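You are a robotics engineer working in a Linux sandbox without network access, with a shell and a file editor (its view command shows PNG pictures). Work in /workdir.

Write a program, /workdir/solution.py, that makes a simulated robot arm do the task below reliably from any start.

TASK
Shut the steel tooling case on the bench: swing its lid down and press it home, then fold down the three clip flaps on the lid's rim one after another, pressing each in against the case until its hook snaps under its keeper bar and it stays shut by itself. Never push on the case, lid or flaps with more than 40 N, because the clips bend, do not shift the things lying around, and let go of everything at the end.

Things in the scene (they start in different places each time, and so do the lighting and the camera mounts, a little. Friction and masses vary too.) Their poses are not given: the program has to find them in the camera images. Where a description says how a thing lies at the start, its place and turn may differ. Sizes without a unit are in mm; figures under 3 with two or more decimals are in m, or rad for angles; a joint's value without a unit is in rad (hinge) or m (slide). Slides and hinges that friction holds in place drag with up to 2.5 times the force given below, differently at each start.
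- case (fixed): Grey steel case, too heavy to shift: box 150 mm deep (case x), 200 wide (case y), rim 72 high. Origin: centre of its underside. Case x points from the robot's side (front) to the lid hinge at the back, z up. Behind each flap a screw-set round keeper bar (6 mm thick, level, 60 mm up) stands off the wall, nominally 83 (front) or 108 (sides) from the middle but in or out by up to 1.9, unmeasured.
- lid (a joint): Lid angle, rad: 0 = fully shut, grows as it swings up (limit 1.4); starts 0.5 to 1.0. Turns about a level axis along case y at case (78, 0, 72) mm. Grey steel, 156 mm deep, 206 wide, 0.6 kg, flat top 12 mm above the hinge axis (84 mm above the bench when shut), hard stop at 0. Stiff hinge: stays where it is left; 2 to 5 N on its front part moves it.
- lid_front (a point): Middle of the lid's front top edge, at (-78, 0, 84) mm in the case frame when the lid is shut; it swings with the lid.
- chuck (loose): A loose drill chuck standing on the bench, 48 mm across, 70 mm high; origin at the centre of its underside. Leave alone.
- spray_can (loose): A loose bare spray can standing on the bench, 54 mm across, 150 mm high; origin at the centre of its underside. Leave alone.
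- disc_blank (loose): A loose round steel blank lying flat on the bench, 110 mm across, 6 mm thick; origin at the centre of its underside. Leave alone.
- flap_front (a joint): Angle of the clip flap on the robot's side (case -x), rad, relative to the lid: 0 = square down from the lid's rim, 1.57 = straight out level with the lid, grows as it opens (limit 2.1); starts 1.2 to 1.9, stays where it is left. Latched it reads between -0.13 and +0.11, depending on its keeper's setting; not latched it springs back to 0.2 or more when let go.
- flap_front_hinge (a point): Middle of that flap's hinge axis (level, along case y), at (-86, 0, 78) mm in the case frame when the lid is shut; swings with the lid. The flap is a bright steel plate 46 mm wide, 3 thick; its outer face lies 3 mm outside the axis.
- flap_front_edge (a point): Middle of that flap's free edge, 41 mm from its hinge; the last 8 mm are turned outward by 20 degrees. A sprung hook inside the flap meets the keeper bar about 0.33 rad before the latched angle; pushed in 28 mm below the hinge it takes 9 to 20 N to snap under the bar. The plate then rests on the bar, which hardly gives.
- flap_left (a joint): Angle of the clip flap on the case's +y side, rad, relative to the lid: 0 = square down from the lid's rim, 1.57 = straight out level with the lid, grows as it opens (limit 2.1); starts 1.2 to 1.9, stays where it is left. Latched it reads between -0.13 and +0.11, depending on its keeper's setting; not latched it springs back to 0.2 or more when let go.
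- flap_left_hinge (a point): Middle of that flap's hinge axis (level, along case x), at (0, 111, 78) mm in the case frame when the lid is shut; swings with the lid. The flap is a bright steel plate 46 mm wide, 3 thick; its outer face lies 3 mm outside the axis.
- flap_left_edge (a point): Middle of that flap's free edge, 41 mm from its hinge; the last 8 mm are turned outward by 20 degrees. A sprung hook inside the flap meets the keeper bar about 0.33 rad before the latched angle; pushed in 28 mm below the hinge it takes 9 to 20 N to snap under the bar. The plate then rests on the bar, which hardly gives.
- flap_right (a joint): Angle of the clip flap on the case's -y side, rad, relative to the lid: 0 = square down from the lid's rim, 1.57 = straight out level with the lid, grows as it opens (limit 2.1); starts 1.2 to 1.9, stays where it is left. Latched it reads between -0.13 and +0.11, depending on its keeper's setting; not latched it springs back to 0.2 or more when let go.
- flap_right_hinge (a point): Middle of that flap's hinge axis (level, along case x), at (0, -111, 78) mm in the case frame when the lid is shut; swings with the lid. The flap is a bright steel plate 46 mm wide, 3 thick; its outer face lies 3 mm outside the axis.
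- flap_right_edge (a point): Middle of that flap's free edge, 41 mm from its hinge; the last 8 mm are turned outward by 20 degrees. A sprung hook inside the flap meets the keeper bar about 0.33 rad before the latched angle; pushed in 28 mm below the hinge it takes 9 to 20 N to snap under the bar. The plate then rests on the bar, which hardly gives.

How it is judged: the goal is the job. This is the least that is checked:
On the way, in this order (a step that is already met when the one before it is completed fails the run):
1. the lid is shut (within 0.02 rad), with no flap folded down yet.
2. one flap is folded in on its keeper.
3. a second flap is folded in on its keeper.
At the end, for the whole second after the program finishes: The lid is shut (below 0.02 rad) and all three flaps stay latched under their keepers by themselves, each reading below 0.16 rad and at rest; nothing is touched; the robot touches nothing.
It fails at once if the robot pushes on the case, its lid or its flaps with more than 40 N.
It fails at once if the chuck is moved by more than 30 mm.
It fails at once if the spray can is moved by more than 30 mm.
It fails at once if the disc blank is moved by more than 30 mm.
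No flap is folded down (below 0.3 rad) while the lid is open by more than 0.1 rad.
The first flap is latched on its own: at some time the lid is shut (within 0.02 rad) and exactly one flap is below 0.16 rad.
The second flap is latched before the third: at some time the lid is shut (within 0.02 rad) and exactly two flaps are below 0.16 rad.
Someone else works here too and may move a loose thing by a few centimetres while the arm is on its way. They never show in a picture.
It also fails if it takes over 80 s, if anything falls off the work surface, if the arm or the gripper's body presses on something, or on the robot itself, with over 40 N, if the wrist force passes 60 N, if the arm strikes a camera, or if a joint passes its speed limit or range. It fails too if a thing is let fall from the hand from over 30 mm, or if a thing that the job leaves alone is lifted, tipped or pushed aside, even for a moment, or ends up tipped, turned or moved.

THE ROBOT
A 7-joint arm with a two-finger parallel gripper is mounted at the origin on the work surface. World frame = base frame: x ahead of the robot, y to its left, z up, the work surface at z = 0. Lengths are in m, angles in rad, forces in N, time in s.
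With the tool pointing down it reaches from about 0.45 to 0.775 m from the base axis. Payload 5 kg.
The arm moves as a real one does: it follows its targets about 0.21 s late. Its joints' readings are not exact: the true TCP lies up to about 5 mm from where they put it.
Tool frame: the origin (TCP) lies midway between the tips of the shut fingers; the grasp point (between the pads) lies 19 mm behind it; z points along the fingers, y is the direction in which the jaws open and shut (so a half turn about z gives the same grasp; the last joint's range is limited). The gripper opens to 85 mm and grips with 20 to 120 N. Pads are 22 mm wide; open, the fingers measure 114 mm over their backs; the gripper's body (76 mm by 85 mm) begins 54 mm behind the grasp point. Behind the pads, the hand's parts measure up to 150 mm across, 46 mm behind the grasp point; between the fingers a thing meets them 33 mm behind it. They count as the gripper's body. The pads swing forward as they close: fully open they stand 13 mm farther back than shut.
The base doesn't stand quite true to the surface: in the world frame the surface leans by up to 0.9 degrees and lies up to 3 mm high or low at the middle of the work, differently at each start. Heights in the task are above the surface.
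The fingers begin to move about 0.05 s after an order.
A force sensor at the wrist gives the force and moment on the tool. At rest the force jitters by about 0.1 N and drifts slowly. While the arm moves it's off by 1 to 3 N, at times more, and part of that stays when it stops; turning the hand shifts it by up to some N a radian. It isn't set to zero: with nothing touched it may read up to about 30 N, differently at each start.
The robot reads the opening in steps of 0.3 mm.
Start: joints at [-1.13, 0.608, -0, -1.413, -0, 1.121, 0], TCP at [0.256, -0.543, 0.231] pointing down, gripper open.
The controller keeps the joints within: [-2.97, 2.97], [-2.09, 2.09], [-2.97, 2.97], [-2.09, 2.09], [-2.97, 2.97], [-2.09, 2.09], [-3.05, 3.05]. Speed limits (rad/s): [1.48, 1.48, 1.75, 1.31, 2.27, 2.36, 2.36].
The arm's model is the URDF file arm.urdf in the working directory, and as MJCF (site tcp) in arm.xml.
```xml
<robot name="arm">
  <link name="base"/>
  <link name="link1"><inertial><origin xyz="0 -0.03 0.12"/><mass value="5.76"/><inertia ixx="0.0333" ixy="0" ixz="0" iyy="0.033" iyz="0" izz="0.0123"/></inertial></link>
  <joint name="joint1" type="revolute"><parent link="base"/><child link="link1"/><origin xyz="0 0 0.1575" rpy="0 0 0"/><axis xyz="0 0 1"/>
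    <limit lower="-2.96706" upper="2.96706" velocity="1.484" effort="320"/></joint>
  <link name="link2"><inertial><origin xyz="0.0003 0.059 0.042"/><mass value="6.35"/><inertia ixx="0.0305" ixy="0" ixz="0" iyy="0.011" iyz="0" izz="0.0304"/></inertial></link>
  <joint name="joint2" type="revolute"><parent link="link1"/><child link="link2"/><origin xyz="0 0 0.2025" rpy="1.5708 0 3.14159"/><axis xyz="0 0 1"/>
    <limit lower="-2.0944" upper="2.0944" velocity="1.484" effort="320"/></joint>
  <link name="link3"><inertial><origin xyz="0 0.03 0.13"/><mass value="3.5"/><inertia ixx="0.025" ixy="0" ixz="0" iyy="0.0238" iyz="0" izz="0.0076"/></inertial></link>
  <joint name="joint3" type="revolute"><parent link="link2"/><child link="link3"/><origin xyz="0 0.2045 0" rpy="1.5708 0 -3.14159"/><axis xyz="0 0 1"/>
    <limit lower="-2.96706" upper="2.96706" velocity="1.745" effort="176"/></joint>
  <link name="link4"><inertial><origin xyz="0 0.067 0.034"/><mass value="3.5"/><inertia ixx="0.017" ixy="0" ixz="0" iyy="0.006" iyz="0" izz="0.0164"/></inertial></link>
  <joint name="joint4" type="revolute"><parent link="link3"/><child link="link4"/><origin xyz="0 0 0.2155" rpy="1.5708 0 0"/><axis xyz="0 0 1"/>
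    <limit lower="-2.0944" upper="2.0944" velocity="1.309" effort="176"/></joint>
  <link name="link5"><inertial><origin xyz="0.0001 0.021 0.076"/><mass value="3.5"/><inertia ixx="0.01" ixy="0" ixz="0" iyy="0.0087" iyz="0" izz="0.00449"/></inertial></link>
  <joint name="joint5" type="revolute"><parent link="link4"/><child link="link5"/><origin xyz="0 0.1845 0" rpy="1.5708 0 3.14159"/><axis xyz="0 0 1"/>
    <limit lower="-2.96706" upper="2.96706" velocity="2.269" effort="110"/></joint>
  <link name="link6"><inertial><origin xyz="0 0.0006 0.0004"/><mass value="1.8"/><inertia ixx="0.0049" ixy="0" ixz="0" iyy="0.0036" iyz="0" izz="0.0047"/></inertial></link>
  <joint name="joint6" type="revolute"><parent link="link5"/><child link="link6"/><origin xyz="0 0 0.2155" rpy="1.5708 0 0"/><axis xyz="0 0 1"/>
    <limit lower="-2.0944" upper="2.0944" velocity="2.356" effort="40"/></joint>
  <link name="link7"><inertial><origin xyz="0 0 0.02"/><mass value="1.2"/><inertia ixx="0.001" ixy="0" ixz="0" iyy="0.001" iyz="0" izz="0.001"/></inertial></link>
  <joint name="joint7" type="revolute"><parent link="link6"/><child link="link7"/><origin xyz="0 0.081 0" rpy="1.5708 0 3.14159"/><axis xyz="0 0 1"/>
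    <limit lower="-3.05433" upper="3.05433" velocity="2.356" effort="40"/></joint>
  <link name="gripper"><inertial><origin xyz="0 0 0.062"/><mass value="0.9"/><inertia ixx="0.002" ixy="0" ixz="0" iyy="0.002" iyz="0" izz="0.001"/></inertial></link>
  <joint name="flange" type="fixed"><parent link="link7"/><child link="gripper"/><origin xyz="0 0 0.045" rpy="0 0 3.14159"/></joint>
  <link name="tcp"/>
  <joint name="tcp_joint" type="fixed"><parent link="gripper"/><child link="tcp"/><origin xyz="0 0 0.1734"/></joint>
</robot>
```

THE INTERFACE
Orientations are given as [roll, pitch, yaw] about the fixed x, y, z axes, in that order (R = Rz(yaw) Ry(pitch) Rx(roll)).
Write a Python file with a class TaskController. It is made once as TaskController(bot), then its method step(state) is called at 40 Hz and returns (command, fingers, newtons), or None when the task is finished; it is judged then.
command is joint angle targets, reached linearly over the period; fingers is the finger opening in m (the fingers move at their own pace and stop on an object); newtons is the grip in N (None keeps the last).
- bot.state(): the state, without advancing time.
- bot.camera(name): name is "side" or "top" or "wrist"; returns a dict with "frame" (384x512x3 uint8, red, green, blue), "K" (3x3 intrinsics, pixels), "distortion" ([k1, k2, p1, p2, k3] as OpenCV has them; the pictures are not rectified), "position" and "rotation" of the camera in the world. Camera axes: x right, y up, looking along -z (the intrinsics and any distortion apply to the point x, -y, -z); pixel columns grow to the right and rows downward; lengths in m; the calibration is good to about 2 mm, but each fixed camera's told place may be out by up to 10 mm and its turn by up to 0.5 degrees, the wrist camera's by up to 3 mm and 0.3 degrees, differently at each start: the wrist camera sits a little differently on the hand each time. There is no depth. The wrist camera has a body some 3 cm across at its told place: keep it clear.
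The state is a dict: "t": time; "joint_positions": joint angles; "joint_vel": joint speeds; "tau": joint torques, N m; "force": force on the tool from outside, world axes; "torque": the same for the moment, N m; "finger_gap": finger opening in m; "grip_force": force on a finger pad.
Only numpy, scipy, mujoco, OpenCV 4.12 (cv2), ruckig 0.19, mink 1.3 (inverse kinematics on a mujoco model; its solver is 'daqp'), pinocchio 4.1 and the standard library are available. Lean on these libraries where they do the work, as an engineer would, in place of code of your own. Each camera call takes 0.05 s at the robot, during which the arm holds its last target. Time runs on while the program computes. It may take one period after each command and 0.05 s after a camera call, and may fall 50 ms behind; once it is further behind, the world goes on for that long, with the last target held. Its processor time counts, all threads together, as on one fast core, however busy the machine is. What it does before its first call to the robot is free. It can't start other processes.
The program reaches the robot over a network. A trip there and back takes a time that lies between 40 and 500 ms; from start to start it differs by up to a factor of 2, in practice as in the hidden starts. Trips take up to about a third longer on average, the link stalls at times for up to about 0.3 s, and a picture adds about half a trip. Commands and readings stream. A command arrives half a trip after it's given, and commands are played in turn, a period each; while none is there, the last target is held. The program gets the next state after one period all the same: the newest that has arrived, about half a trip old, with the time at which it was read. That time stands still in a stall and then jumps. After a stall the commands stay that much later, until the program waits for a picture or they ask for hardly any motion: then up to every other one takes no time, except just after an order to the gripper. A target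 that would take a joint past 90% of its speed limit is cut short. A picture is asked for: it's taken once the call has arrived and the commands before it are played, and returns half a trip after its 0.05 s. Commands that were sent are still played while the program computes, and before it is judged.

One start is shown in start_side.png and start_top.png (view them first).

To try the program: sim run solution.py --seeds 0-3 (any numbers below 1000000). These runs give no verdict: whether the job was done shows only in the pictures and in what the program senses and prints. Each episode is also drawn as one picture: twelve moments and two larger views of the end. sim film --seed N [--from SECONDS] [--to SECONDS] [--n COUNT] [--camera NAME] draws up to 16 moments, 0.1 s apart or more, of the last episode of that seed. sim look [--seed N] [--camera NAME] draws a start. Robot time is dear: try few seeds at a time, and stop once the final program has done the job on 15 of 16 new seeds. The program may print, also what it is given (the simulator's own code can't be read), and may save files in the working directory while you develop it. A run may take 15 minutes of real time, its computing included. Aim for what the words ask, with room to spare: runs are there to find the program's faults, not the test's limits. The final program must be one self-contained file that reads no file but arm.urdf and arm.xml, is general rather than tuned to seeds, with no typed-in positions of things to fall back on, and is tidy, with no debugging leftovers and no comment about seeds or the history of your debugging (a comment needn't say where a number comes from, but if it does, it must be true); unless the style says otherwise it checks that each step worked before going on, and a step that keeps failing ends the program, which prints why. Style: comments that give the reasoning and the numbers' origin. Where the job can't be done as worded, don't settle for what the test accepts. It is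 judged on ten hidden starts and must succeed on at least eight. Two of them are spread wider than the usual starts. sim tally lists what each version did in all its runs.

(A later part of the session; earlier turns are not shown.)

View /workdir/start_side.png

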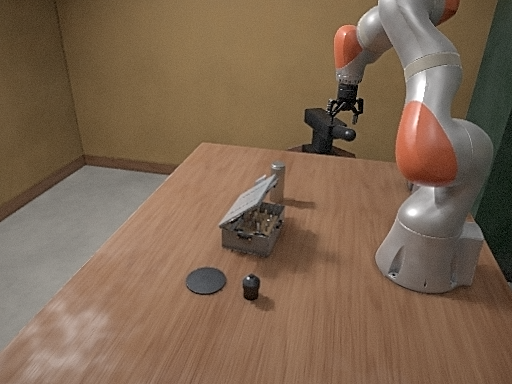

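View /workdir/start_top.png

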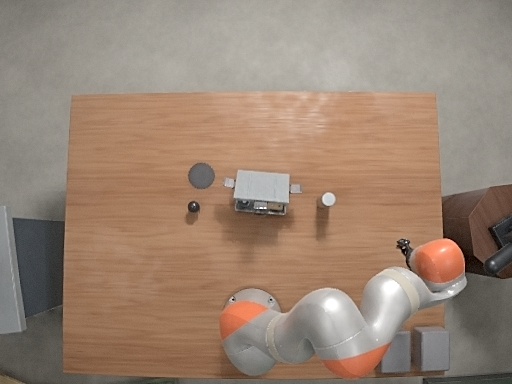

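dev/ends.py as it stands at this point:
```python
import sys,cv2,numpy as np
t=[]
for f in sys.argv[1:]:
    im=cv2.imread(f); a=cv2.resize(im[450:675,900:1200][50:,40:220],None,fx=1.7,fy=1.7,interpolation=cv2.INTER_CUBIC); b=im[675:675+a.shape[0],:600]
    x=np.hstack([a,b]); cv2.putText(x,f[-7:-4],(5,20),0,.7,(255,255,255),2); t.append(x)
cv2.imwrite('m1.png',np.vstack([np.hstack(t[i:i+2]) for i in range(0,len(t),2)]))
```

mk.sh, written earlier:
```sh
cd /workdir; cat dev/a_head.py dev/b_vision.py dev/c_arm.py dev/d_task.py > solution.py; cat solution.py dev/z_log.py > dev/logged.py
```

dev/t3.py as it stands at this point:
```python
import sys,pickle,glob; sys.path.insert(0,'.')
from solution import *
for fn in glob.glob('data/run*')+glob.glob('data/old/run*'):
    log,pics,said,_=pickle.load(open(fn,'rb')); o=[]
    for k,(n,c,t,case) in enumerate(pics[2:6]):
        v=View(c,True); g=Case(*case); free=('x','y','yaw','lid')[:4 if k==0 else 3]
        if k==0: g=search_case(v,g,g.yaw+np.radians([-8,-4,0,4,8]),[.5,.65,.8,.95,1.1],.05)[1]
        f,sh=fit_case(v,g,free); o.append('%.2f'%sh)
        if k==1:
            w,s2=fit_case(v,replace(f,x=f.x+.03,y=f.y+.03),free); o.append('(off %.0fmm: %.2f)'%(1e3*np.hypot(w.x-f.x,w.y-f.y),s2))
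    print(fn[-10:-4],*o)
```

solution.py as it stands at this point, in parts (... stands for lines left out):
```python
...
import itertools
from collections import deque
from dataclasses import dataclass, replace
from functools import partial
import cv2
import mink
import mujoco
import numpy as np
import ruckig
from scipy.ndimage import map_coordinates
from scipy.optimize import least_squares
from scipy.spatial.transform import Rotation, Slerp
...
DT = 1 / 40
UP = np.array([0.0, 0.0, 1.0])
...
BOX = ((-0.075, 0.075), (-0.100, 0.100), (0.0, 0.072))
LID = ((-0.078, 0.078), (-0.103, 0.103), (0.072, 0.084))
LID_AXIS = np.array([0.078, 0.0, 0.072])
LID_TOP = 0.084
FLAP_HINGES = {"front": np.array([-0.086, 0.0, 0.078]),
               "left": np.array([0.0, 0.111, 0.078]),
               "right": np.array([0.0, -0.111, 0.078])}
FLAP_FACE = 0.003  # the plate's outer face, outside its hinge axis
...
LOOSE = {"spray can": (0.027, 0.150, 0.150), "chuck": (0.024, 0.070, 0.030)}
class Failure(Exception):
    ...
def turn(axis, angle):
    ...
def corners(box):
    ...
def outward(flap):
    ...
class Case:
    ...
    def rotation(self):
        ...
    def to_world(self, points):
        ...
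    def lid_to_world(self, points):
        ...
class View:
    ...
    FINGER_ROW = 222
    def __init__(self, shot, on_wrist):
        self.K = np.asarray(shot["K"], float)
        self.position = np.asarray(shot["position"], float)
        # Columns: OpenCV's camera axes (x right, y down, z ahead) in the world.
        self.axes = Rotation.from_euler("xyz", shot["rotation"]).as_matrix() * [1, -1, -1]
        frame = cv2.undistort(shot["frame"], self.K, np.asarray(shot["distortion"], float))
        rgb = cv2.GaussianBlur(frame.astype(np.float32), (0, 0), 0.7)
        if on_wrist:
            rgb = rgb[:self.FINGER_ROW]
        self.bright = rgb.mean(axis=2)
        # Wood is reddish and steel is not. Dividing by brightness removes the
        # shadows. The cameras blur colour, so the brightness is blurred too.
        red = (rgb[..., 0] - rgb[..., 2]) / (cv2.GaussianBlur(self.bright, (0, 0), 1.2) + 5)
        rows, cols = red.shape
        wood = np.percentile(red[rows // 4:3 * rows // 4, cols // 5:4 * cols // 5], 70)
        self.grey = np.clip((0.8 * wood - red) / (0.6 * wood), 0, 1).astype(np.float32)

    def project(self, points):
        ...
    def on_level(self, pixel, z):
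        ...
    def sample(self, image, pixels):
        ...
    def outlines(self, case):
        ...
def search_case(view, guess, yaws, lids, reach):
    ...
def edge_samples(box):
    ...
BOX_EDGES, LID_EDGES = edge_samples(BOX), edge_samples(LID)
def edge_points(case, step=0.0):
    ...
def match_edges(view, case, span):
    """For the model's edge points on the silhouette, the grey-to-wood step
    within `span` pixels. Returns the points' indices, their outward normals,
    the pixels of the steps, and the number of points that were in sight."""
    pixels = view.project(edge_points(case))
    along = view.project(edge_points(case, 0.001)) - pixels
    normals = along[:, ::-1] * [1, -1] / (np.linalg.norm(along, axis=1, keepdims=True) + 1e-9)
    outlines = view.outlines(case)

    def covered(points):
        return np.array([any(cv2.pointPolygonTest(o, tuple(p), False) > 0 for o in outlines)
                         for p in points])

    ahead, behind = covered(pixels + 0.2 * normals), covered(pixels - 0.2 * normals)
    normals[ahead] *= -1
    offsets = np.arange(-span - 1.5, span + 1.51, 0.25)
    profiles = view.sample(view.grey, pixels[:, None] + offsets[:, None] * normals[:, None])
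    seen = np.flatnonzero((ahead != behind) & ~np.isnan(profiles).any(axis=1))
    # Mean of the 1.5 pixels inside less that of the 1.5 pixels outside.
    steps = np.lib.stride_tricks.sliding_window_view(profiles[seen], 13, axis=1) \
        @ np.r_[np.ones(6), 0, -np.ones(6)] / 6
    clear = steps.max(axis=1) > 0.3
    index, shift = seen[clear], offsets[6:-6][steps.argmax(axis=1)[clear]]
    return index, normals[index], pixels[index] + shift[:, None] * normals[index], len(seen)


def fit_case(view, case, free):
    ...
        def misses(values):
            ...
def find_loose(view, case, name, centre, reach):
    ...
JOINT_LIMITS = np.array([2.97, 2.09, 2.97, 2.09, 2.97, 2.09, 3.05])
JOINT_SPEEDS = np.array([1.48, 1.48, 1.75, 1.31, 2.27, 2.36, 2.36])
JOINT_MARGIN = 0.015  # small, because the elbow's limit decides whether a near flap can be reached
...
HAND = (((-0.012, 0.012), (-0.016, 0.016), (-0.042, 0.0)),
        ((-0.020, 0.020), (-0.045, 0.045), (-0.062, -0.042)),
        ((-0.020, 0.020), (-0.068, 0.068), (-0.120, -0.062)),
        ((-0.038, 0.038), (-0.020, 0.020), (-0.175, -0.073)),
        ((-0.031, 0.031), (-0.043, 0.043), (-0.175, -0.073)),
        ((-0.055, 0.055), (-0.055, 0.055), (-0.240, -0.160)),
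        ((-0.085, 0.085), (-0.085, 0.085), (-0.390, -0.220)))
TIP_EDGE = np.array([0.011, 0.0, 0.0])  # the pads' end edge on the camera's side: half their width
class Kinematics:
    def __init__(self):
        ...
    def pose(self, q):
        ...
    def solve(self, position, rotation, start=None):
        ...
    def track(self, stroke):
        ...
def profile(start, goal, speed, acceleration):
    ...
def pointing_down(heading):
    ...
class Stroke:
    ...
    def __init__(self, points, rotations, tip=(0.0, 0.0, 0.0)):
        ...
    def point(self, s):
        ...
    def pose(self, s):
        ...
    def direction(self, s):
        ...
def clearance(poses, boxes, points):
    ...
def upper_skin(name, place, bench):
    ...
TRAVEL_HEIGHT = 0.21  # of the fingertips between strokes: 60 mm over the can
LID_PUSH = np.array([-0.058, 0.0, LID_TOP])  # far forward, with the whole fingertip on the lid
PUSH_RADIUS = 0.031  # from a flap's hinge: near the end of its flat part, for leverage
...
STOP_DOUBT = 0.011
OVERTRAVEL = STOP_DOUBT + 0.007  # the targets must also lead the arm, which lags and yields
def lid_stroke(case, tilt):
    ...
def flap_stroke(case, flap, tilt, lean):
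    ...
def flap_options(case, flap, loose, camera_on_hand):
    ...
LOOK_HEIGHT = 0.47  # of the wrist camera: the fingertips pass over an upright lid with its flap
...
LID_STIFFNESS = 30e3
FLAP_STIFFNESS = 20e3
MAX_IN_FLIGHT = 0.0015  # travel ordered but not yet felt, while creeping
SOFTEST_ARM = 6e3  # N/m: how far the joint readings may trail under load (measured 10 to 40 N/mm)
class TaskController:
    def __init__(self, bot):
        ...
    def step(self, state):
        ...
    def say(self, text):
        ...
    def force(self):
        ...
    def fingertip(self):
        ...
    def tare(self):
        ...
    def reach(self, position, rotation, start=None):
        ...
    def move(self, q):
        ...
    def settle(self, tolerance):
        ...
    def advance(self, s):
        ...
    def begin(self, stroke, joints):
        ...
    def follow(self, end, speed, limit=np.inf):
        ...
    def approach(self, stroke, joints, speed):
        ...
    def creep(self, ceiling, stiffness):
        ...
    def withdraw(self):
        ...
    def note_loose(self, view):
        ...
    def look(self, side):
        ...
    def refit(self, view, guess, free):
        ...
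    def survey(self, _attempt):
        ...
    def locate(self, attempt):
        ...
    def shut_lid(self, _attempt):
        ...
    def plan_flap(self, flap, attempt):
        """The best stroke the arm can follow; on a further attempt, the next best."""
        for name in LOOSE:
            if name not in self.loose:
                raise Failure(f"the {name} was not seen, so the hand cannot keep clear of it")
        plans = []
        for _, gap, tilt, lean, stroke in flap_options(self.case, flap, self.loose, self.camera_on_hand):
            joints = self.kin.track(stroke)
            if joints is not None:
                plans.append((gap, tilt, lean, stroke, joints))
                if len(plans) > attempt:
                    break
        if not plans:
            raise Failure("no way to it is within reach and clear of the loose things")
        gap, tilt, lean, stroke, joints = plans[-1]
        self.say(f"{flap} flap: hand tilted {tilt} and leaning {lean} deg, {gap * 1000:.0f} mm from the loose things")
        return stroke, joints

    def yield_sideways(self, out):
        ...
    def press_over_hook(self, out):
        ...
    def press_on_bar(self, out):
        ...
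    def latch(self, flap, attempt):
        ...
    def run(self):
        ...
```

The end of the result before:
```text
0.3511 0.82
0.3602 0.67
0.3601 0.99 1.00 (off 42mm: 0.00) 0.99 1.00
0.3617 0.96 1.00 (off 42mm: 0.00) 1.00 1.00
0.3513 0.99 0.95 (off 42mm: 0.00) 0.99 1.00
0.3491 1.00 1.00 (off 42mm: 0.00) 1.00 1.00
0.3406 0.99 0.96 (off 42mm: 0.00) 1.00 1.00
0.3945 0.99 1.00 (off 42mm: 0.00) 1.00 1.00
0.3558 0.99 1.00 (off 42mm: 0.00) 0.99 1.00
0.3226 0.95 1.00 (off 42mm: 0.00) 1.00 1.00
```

```bash
cd /workdir; python - <<'E'
s=open('dev/b_vision.py').read()
a="        self.grey = np.clip((0.8 * wood - red) / (0.6 * wood), 0, 1).astype(np.float32)\n"
assert a in s
s=s.replace(a,"""        # Edges are sought in the unclipped measure, since clipping would shift them.
        self.unred = np.float32((0.8 * wood - red) / (0.6 * wood))
        self.grey = np.clip(self.unred, 0, 1)
""").replace("profiles = view.sample(view.grey,","profiles = view.sample(view.unred,")
open('dev/b_vision.py','w').write(s)
E
sh dev/mk.sh; sed -i "s/o.append('%.2f'%sh)/o.append('%.2f [%.1f %.1f]'%(sh,f.x*1e3,f.y*1e3))/" dev/t3.py; python dev/t3.py; sed 's/view.sample(view.unred,/view.sample(view.grey,/' solution.py > /tmp/solution.py; sed "s#sys.path.insert(0,'.')#sys.path.insert(0,'/tmp')#" dev/t3.py > /tmp/t3.py; echo; python /tmp/t3.py
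```

```text
0.3511 0.95 [518.0 -60.7]
0.3602 0.94 [613.9 31.4]
0.3601 0.99 [610.3 199.5] 1.00 [612.1 199.4] (off 42mm: 0.00) 1.00 [610.1 200.1] 1.00 [611.0 199.7]
0.3617 0.95 [604.2 -91.4] 1.00 [605.7 -92.3] (off 53mm: 0.00) 1.00 [604.3 -90.2] 1.00 [604.9 -90.9]
0.3513 0.99 [543.2 21.1] 0.95 [545.4 20.7] (off 42mm: 0.00) 1.00 [542.5 22.1] 1.00 [544.1 21.7]
0.3491 0.99 [611.5 -63.2] 1.00 [613.1 -63.9] (off 42mm: 0.00) 1.00 [610.9 -62.0] 1.00 [611.9 -62.8]
0.3406 0.99 [624.7 -1.2] 0.95 [625.7 -1.9] (off 42mm: 0.00) 1.00 [623.4 -0.3] 1.00 [624.5 -0.7]
0.3945 0.99 [590.6 -32.5] 1.00 [591.7 -32.3] (off 42mm: 0.00) 1.00 [589.5 -31.9] 1.00 [590.7 -32.1]
0.3558 0.99 [565.3 103.9] 1.00 [566.4 103.0] (off 42mm: 0.00) 1.00 [564.9 104.8] 1.00 [565.5 103.8]
0.3226 0.85 [478.1 173.2] 1.00 [477.6 171.2] (off 42mm: 0.00) 1.00 [477.0 172.6] 1.00 [477.4 172.3]

0.3511 0.82 [516.6 -60.9]
0.3602 0.67 [612.0 31.0]
0.3601 0.99 [610.4 199.5] 1.00 [612.2 199.4] (off 42mm: 0.00) 0.99 [610.2 200.1] 1.00 [611.0 199.6]
0.3617 0.96 [603.9 -90.8] 1.00 [605.6 -91.9] (off 42mm: 0.00) 1.00 [604.2 -90.3] 1.00 [604.9 -90.8]
0.3513 0.99 [542.5 21.7] 0.95 [545.4 21.0] (off 42mm: 0.00) 0.99 [542.6 20.6] 1.00 [544.2 21.7]
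0.3491 1.00 [611.5 -63.0] 1.00 [613.1 -63.7] (off 42mm: 0.00) 1.00 [610.8 -62.2] 1.00 [612.0 -62.8]
0.3406 0.99 [624.5 -0.8] 0.96 [625.6 -1.4] (off 42mm: 0.00) 1.00 [623.0 -0.9] 1.00 [624.2 -0.7]
0.3945 0.99 [590.4 -32.4] 1.00 [591.3 -31.9] (off 42mm: 0.00) 1.00 [589.5 -32.2] 1.00 [590.5 -32.2]
0.3558 0.99 [565.2 103.8] 1.00 [566.5 103.1] (off 42mm: 0.00) 0.99 [564.9 104.5] 1.00 [565.5 103.7]
0.3226 0.95 [477.3 172.3] 1.00 [477.7 171.3] (off 42mm: 0.00) 1.00 [476.5 172.4] 1.00 [477.2 172.3]
```

```bash
cd /workdir; sim run solution.py --seeds 200-207 > dev/out2.txt; cat > dev/sum.sh <<'E'
grep -E "^seed.*ran|peaks|failed|giving|shut and|Trace|Error|leaning|latched," $1 | sed -E 's/ +peaks \(.*\): / /; s/^ +[0-9.]+ s  //; s/ flap: hand tilted /:/; s/ and leaning /,/; s/ deg, / gap/; s/ mm from the loose things//; s/.* flap latched, its bar (.*) mm past.*/bar\1/' | tr '\n' ' ' | sed 's/seed /\n/g'; echo; grep -o "[0-9]*% of" $1 | tr -d '%of' | sort -n | head -4 | tr '\n' ' '; grep -o "home, [-+0-9.]*" $1 | tr '\n' ' '
E
sh dev/sum.sh dev/out2.txt; python dev/ends.py pics/film_*_20[0-7].png
```

View /workdir/m1.png

```text

200: ran (64.69 s)  {'wrist_N': 22.23, 'joint_speed': 0.7} right:17,0 gap35 bar-0.1 left:17,0 gap64 bar+6.8 front:17,28 gap133 bar+2.7 the case is shut and latched 
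201: ran (61.83 s)  {'wrist_N': 21.46, 'joint_speed': 0.7} right:17,0 gap37 bar-2.7 left:17,0 gap59 bar+0.9 front:17,-15 gap155 bar+3.6 the case is shut and latched 
202: ran (59.48 s)  {'wrist_N': 21.08, 'joint_speed': 0.7} right:17,0 gap30 bar-1.9 left:17,0 gap62 bar+2.7 front:17,-15 gap126 bar+3.1 the case is shut and latched 
203: ran (63.45 s)  {'wrist_N': 20.0, 'joint_speed': 0.7} right:17,0 gap34 bar+2.2 left:17,0 gap49 bar+2.2 front:17,-15 gap149 bar+1.3 the case is shut and latched 
204: ran (58.84 s)  {'wrist_N': 21.97, 'joint_speed': 0.7} right:17,-15 gap32 bar-2.5 left:17,0 gap55 bar+4.0 front:17,50 gap63 bar+1.0 the case is shut and latched 
205: ran (62.73 s)  {'wrist_N': 22.81, 'joint_speed': 0.7} right:17,0 gap33 bar+0.7 left:17,0 gap60 bar+1.6 front:17,-15 gap137 bar+0.1 the case is shut and latched 
206: ran (58.4 s)  {'wrist_N': 21.04, 'joint_speed': 0.7} right:12,0 gap30 bar-3.9 left:17,0 gap65 bar+1.8 front:17,15 gap162 bar+3.8 the case is shut and latched 
207: ran (56.33 s)  {'wrist_N': 21.0, 'joint_speed': 0.7} right:17,0 gap36 bar-2.3 left:17,0 gap76 bar+3.9 front:17,-40 gap51 bar+2.1 the case is shut and latched 
94  95  96  97  home, +2.0 home, -1.3 home, -1.8 home, +2.9 home, +3.1 home, +1.6 home, -0.6 home, +3.0
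```

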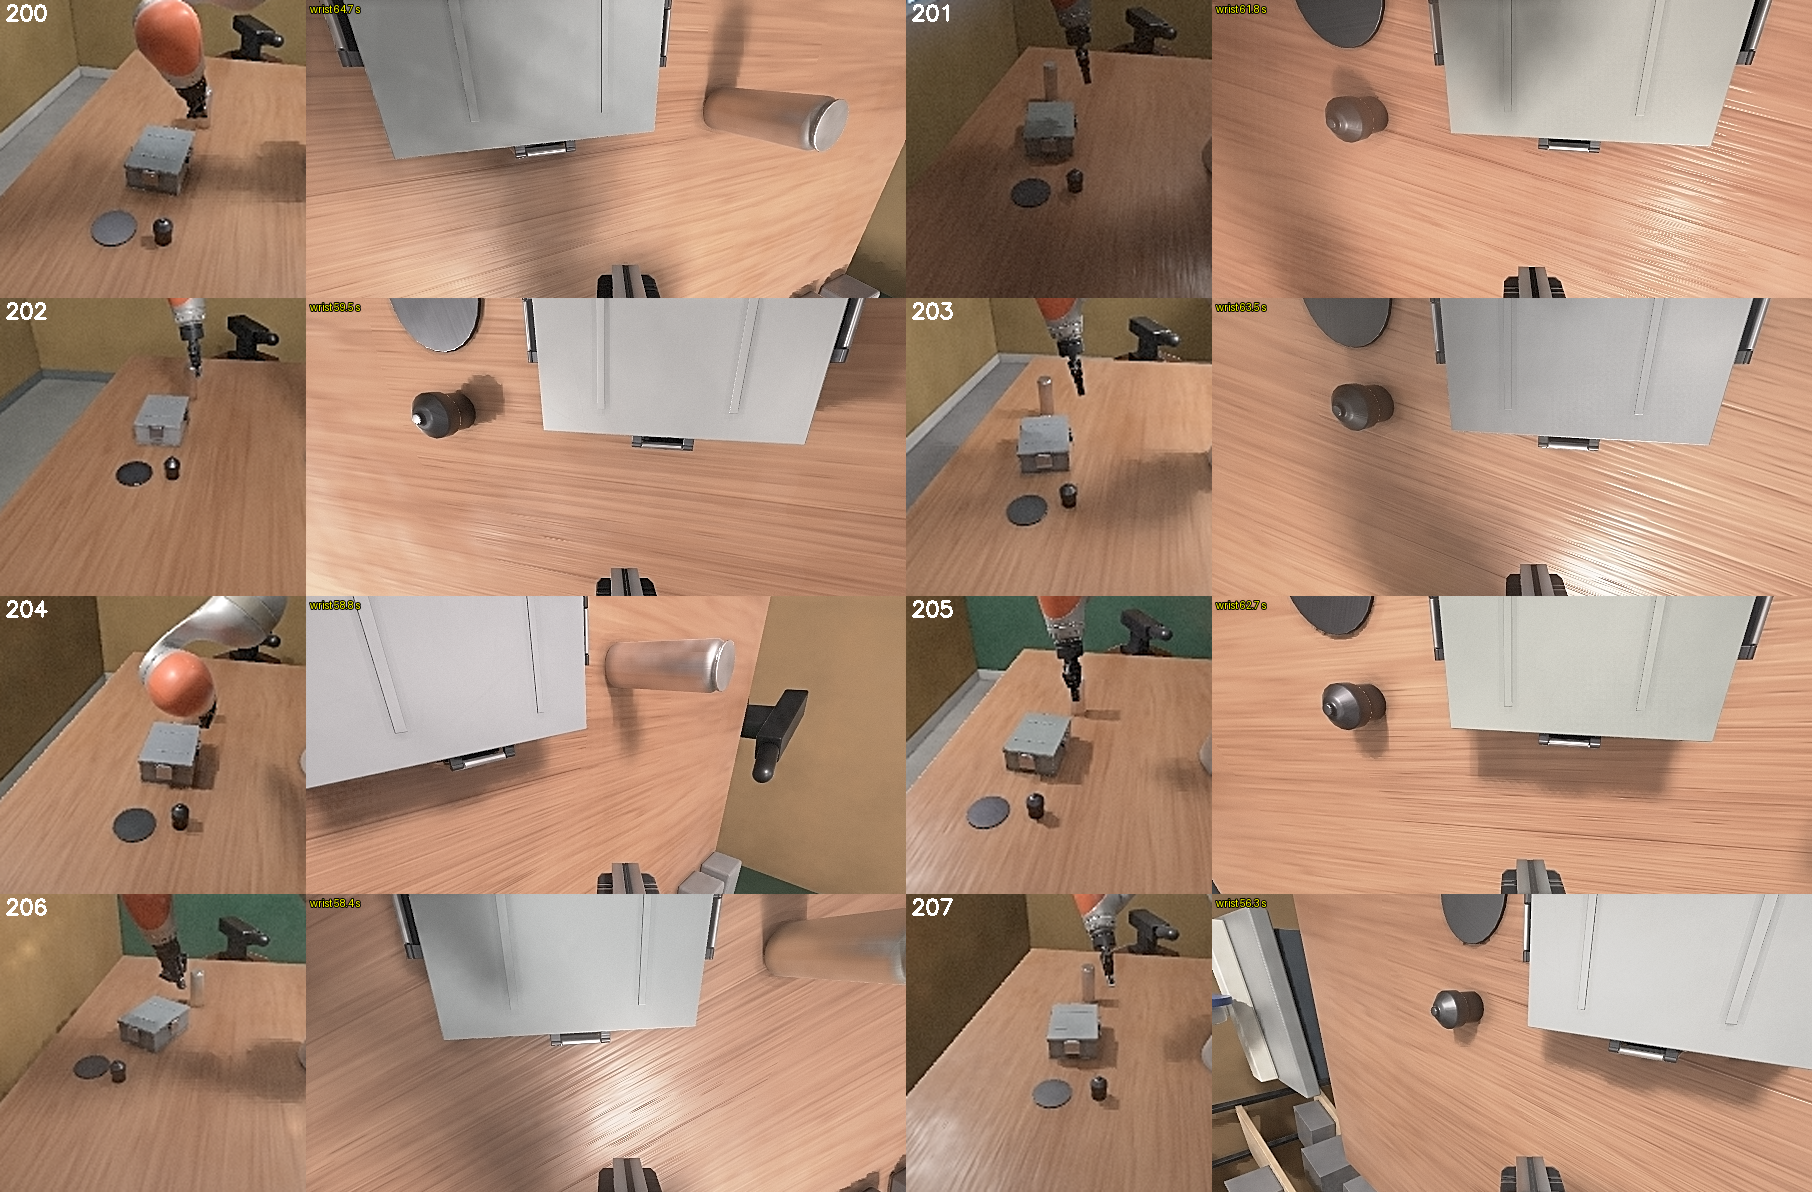

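```bash
cd /workdir; sim run solution.py --seeds 208-215 > dev/out3.txt; sh dev/sum.sh dev/out3.txt; python dev/ends.py pics/film_*_20[89].png pics/film_*_21[0-5].png
python - <<'E'
import cv2,glob,numpy as np
t=[]
for s in range(200,216):
    im=cv2.imread(glob.glob(f'pics/film_*_{s}.png')[0]); a=im[:225,:300][80:,40:220]; b=im[450:675,900:1200][80:,40:220]
    g=lambda x:cv2.cvtColor(x,cv2.COLOR_BGR2GRAY)
    x=cv2.resize(np.dstack([g(a),g(a),g(b)]),None,fx=2.5,fy=2.5,interpolation=cv2.INTER_CUBIC); cv2.putText(x,str(s),(5,20),0,.7,(255,255,255),2); t.append(x)
cv2.imwrite('m.png',np.vstack([np.hstack(t[i:i+4]) for i in range(0,16,4)]))
E
echo; sim tally solution.py
```

View /workdir/m1.png

View /workdir/m.png

```text

208: ran (63.81 s)  {'wrist_N': 23.0, 'joint_speed': 0.7} right:17,0 gap27 bar+0.1 left:17,0 gap58 bar+4.2 front:17,-15 gap119 bar+3.1 the case is shut and latched 
209: ran (58.68 s)  {'wrist_N': 22.57, 'joint_speed': 0.7} right:17,0 gap32 bar-2.4 left:17,0 gap52 bar+6.1 front:17,28 gap124 bar-0.1 the case is shut and latched 
210: ran (60.74 s)  {'wrist_N': 22.22, 'joint_speed': 0.7} right:17,0 gap26 bar+2.7 left:17,0 gap60 bar+3.4 front:17,-40 gap54 bar+1.1 the case is shut and latched 
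211: ran (63.44 s)  {'wrist_N': 23.8, 'joint_speed': 0.7} right:17,0 gap36 bar+0.9 left:17,0 gap77 bar+3.1 front:17,-15 gap140 bar+0.4 the case is shut and latched 
212: ran (61.24 s)  {'wrist_N': 21.15, 'joint_speed': 0.7} right:17,0 gap33 bar-1.8 left:17,0 gap69 bar+5.1 front:17,-40 gap40 bar+5.1 the case is shut and latched 
213: ran (59.73 s)  {'wrist_N': 21.46, 'joint_speed': 0.7} right:17,-28 gap34 bar+1.2 left:17,0 gap61 bar+6.1 front:17,15 gap154 bar+1.7 the case is shut and latched 
214: ran (62.48 s)  {'wrist_N': 21.91, 'joint_speed': 0.7} right:17,-28 gap30 bar+3.6 left:17,0 gap65 bar+1.9 front:17,-28 gap86 bar+2.3 the case is shut and latched 
215: ran (61.98 s)  {'wrist_N': 24.34, 'joint_speed': 0.7} right:17,0 gap38 bar-0.1 left:17,0 gap48 bar+6.8 front:17,-40 gap53 bar+3.9 the case is shut and latched 
84  88  90  96  home, +2.1 home, +2.0 home, -0.6 home, +0.5 home, +3.5 home, +2.7 home, +1.2 home, +0.5 
version 1, dev/probe.py: 1 runs, on seeds 0; peak wrist force 3 N, highest fall 0 mm, largest shift of a thing to be left alone 0 mm
version 2, dev/logged.py: 1 runs, on seeds 7; peak wrist force 34 N, highest fall 0 mm, largest shift of a thing to be left alone 0 mm
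version 3, dev/logged.py: 2 runs, on seeds 0-1; peak wrist force 27 N, highest fall 0 mm, largest shift of a thing to be left alone 0 mm
version 4, dev/logged.py: 4 runs, on seeds 1-4; peak wrist force 23 N, highest fall 0 mm, largest shift of a thing to be left alone 0 mm
version 5, dev/steep.py: 2 runs, on seeds 5-6; peak wrist force 22 N, highest fall 0 mm, largest shift of a thing to be left alone 0 mm
version 6, solution.py: 8 runs, on seeds 100-107; peak wrist force 22 N, highest fall 0 mm, largest shift of a thing to be left alone 0 mm
version 7, dev/lookonly.py: 2 runs, on seeds 102,105; peak wrist force 3 N, highest fall 0 mm, largest shift of a thing to be left alone 0 mm
version 8, solution.py as it stands: 16 runs, on seeds 200-215; peak wrist force 24 N, highest fall 0 mm, largest shift of a thing to be left alone 0 mm
```

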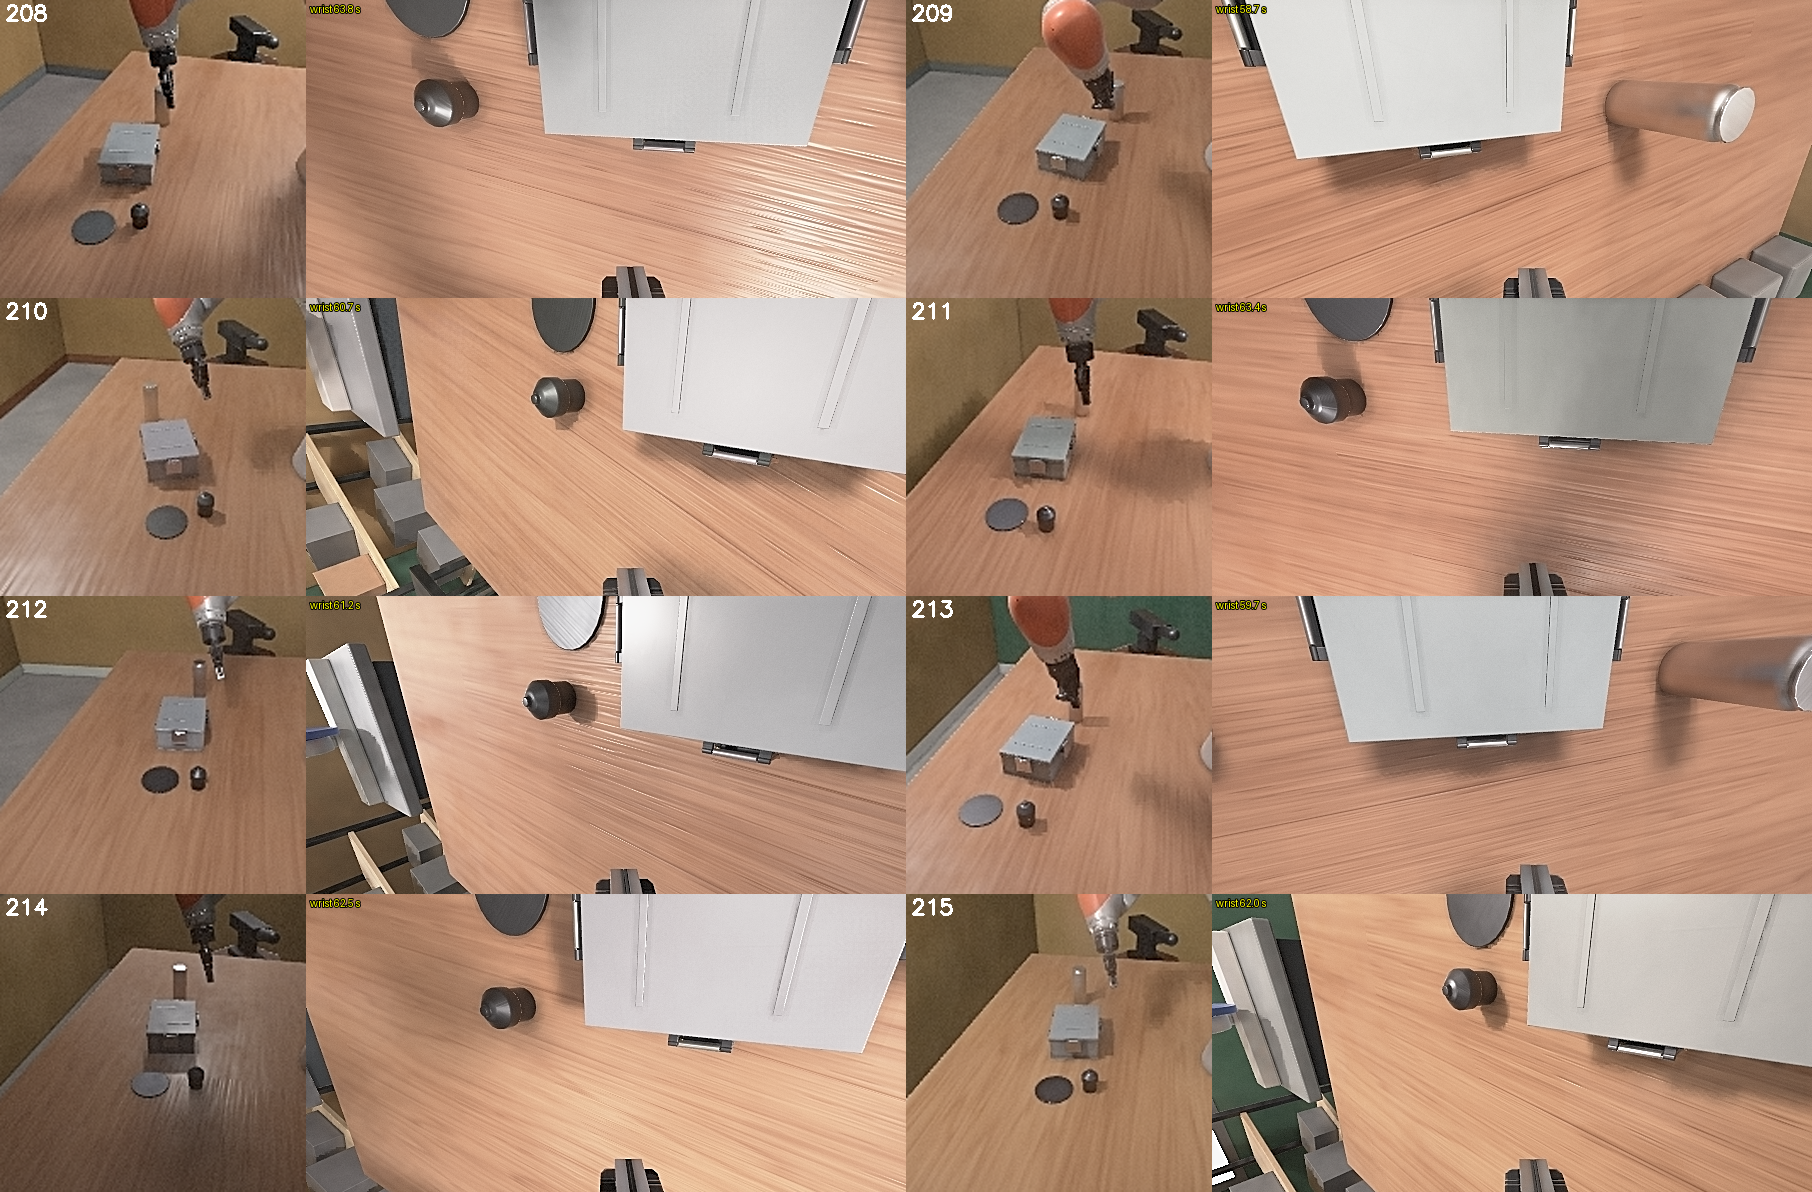

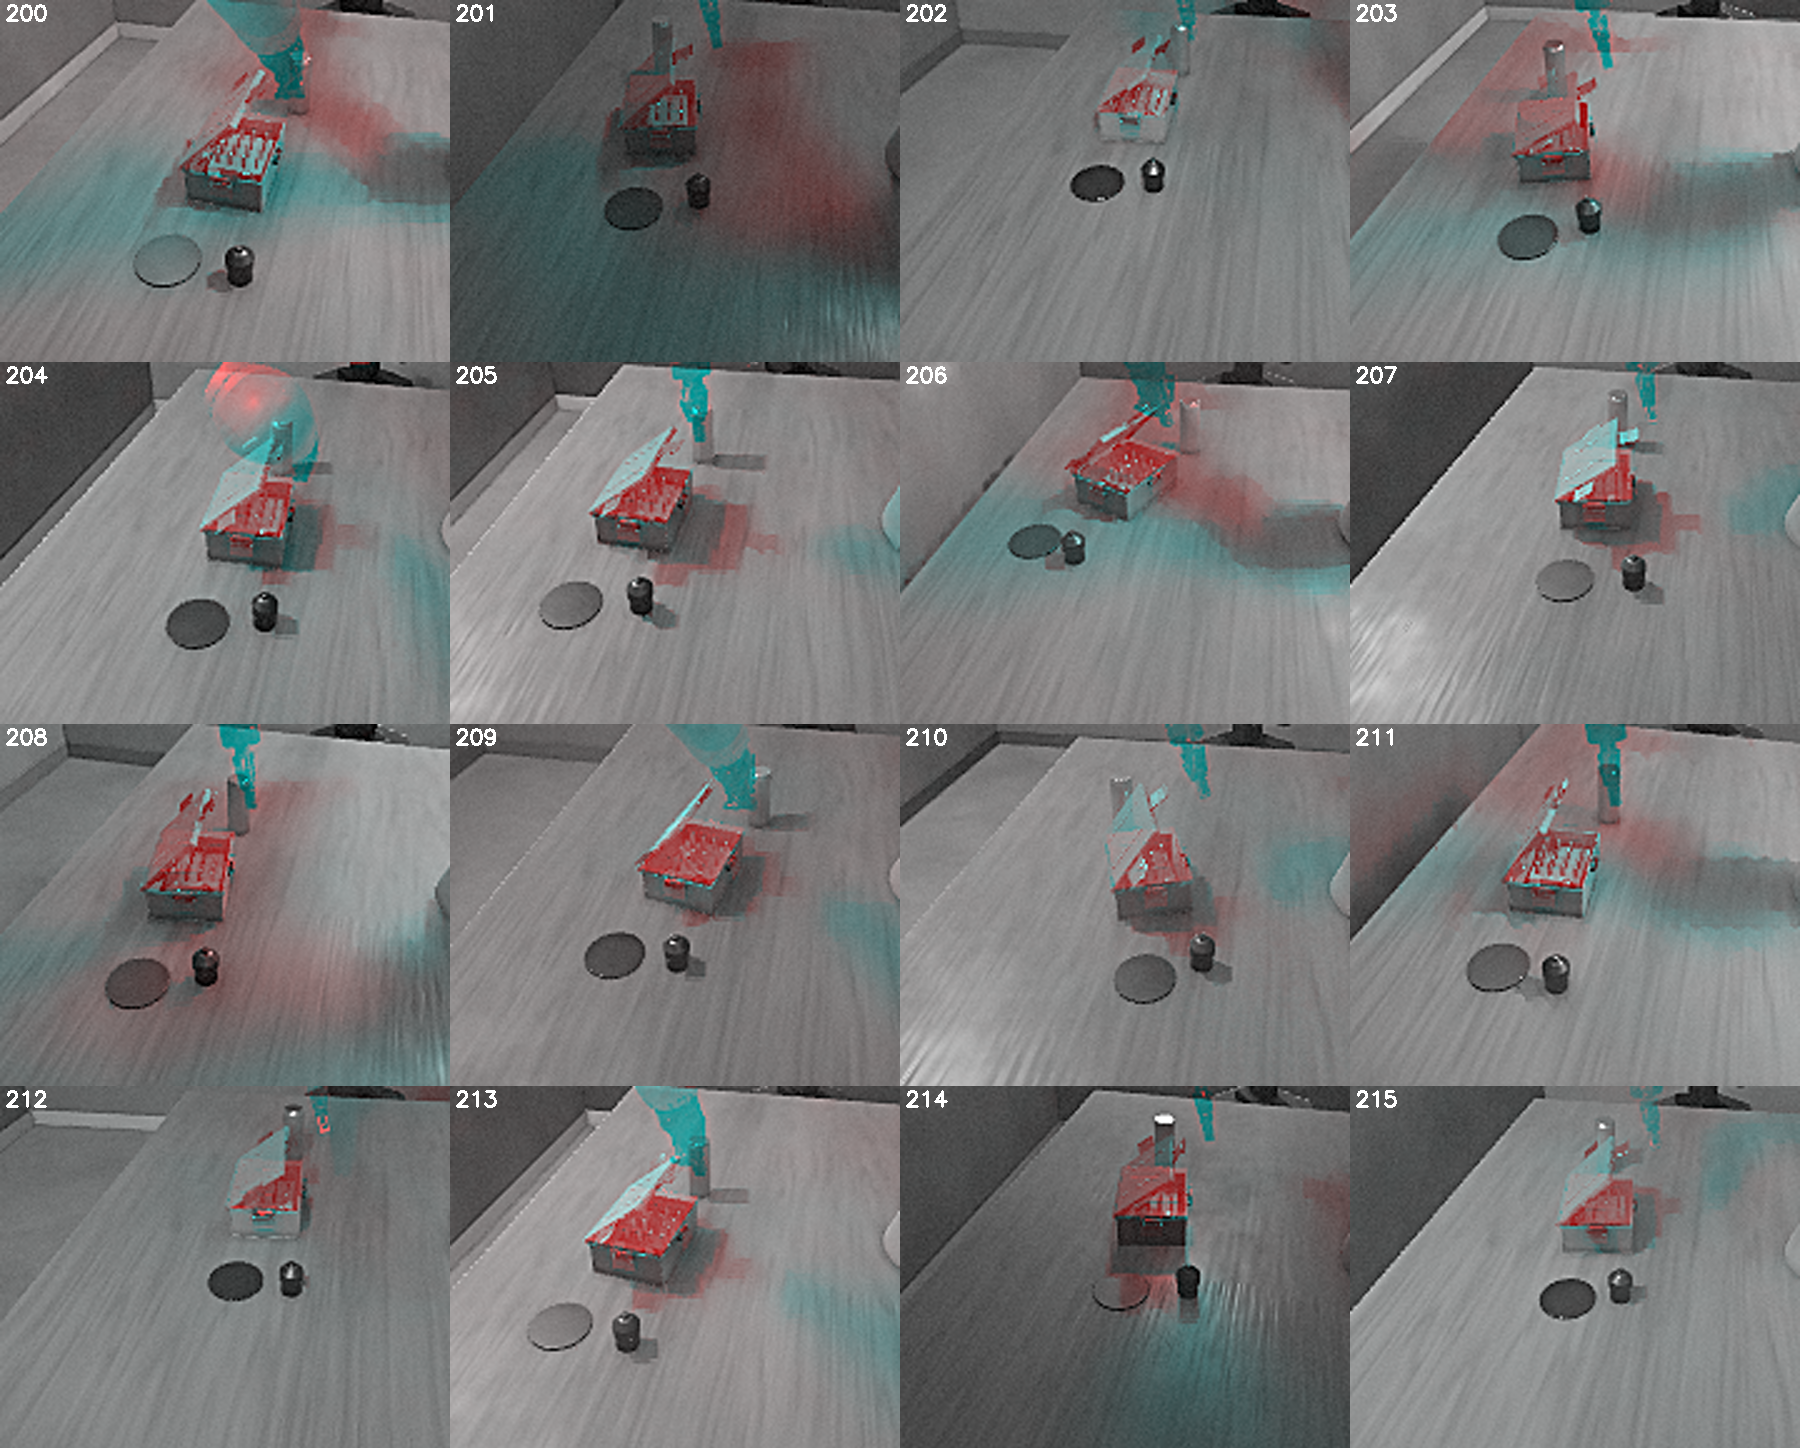

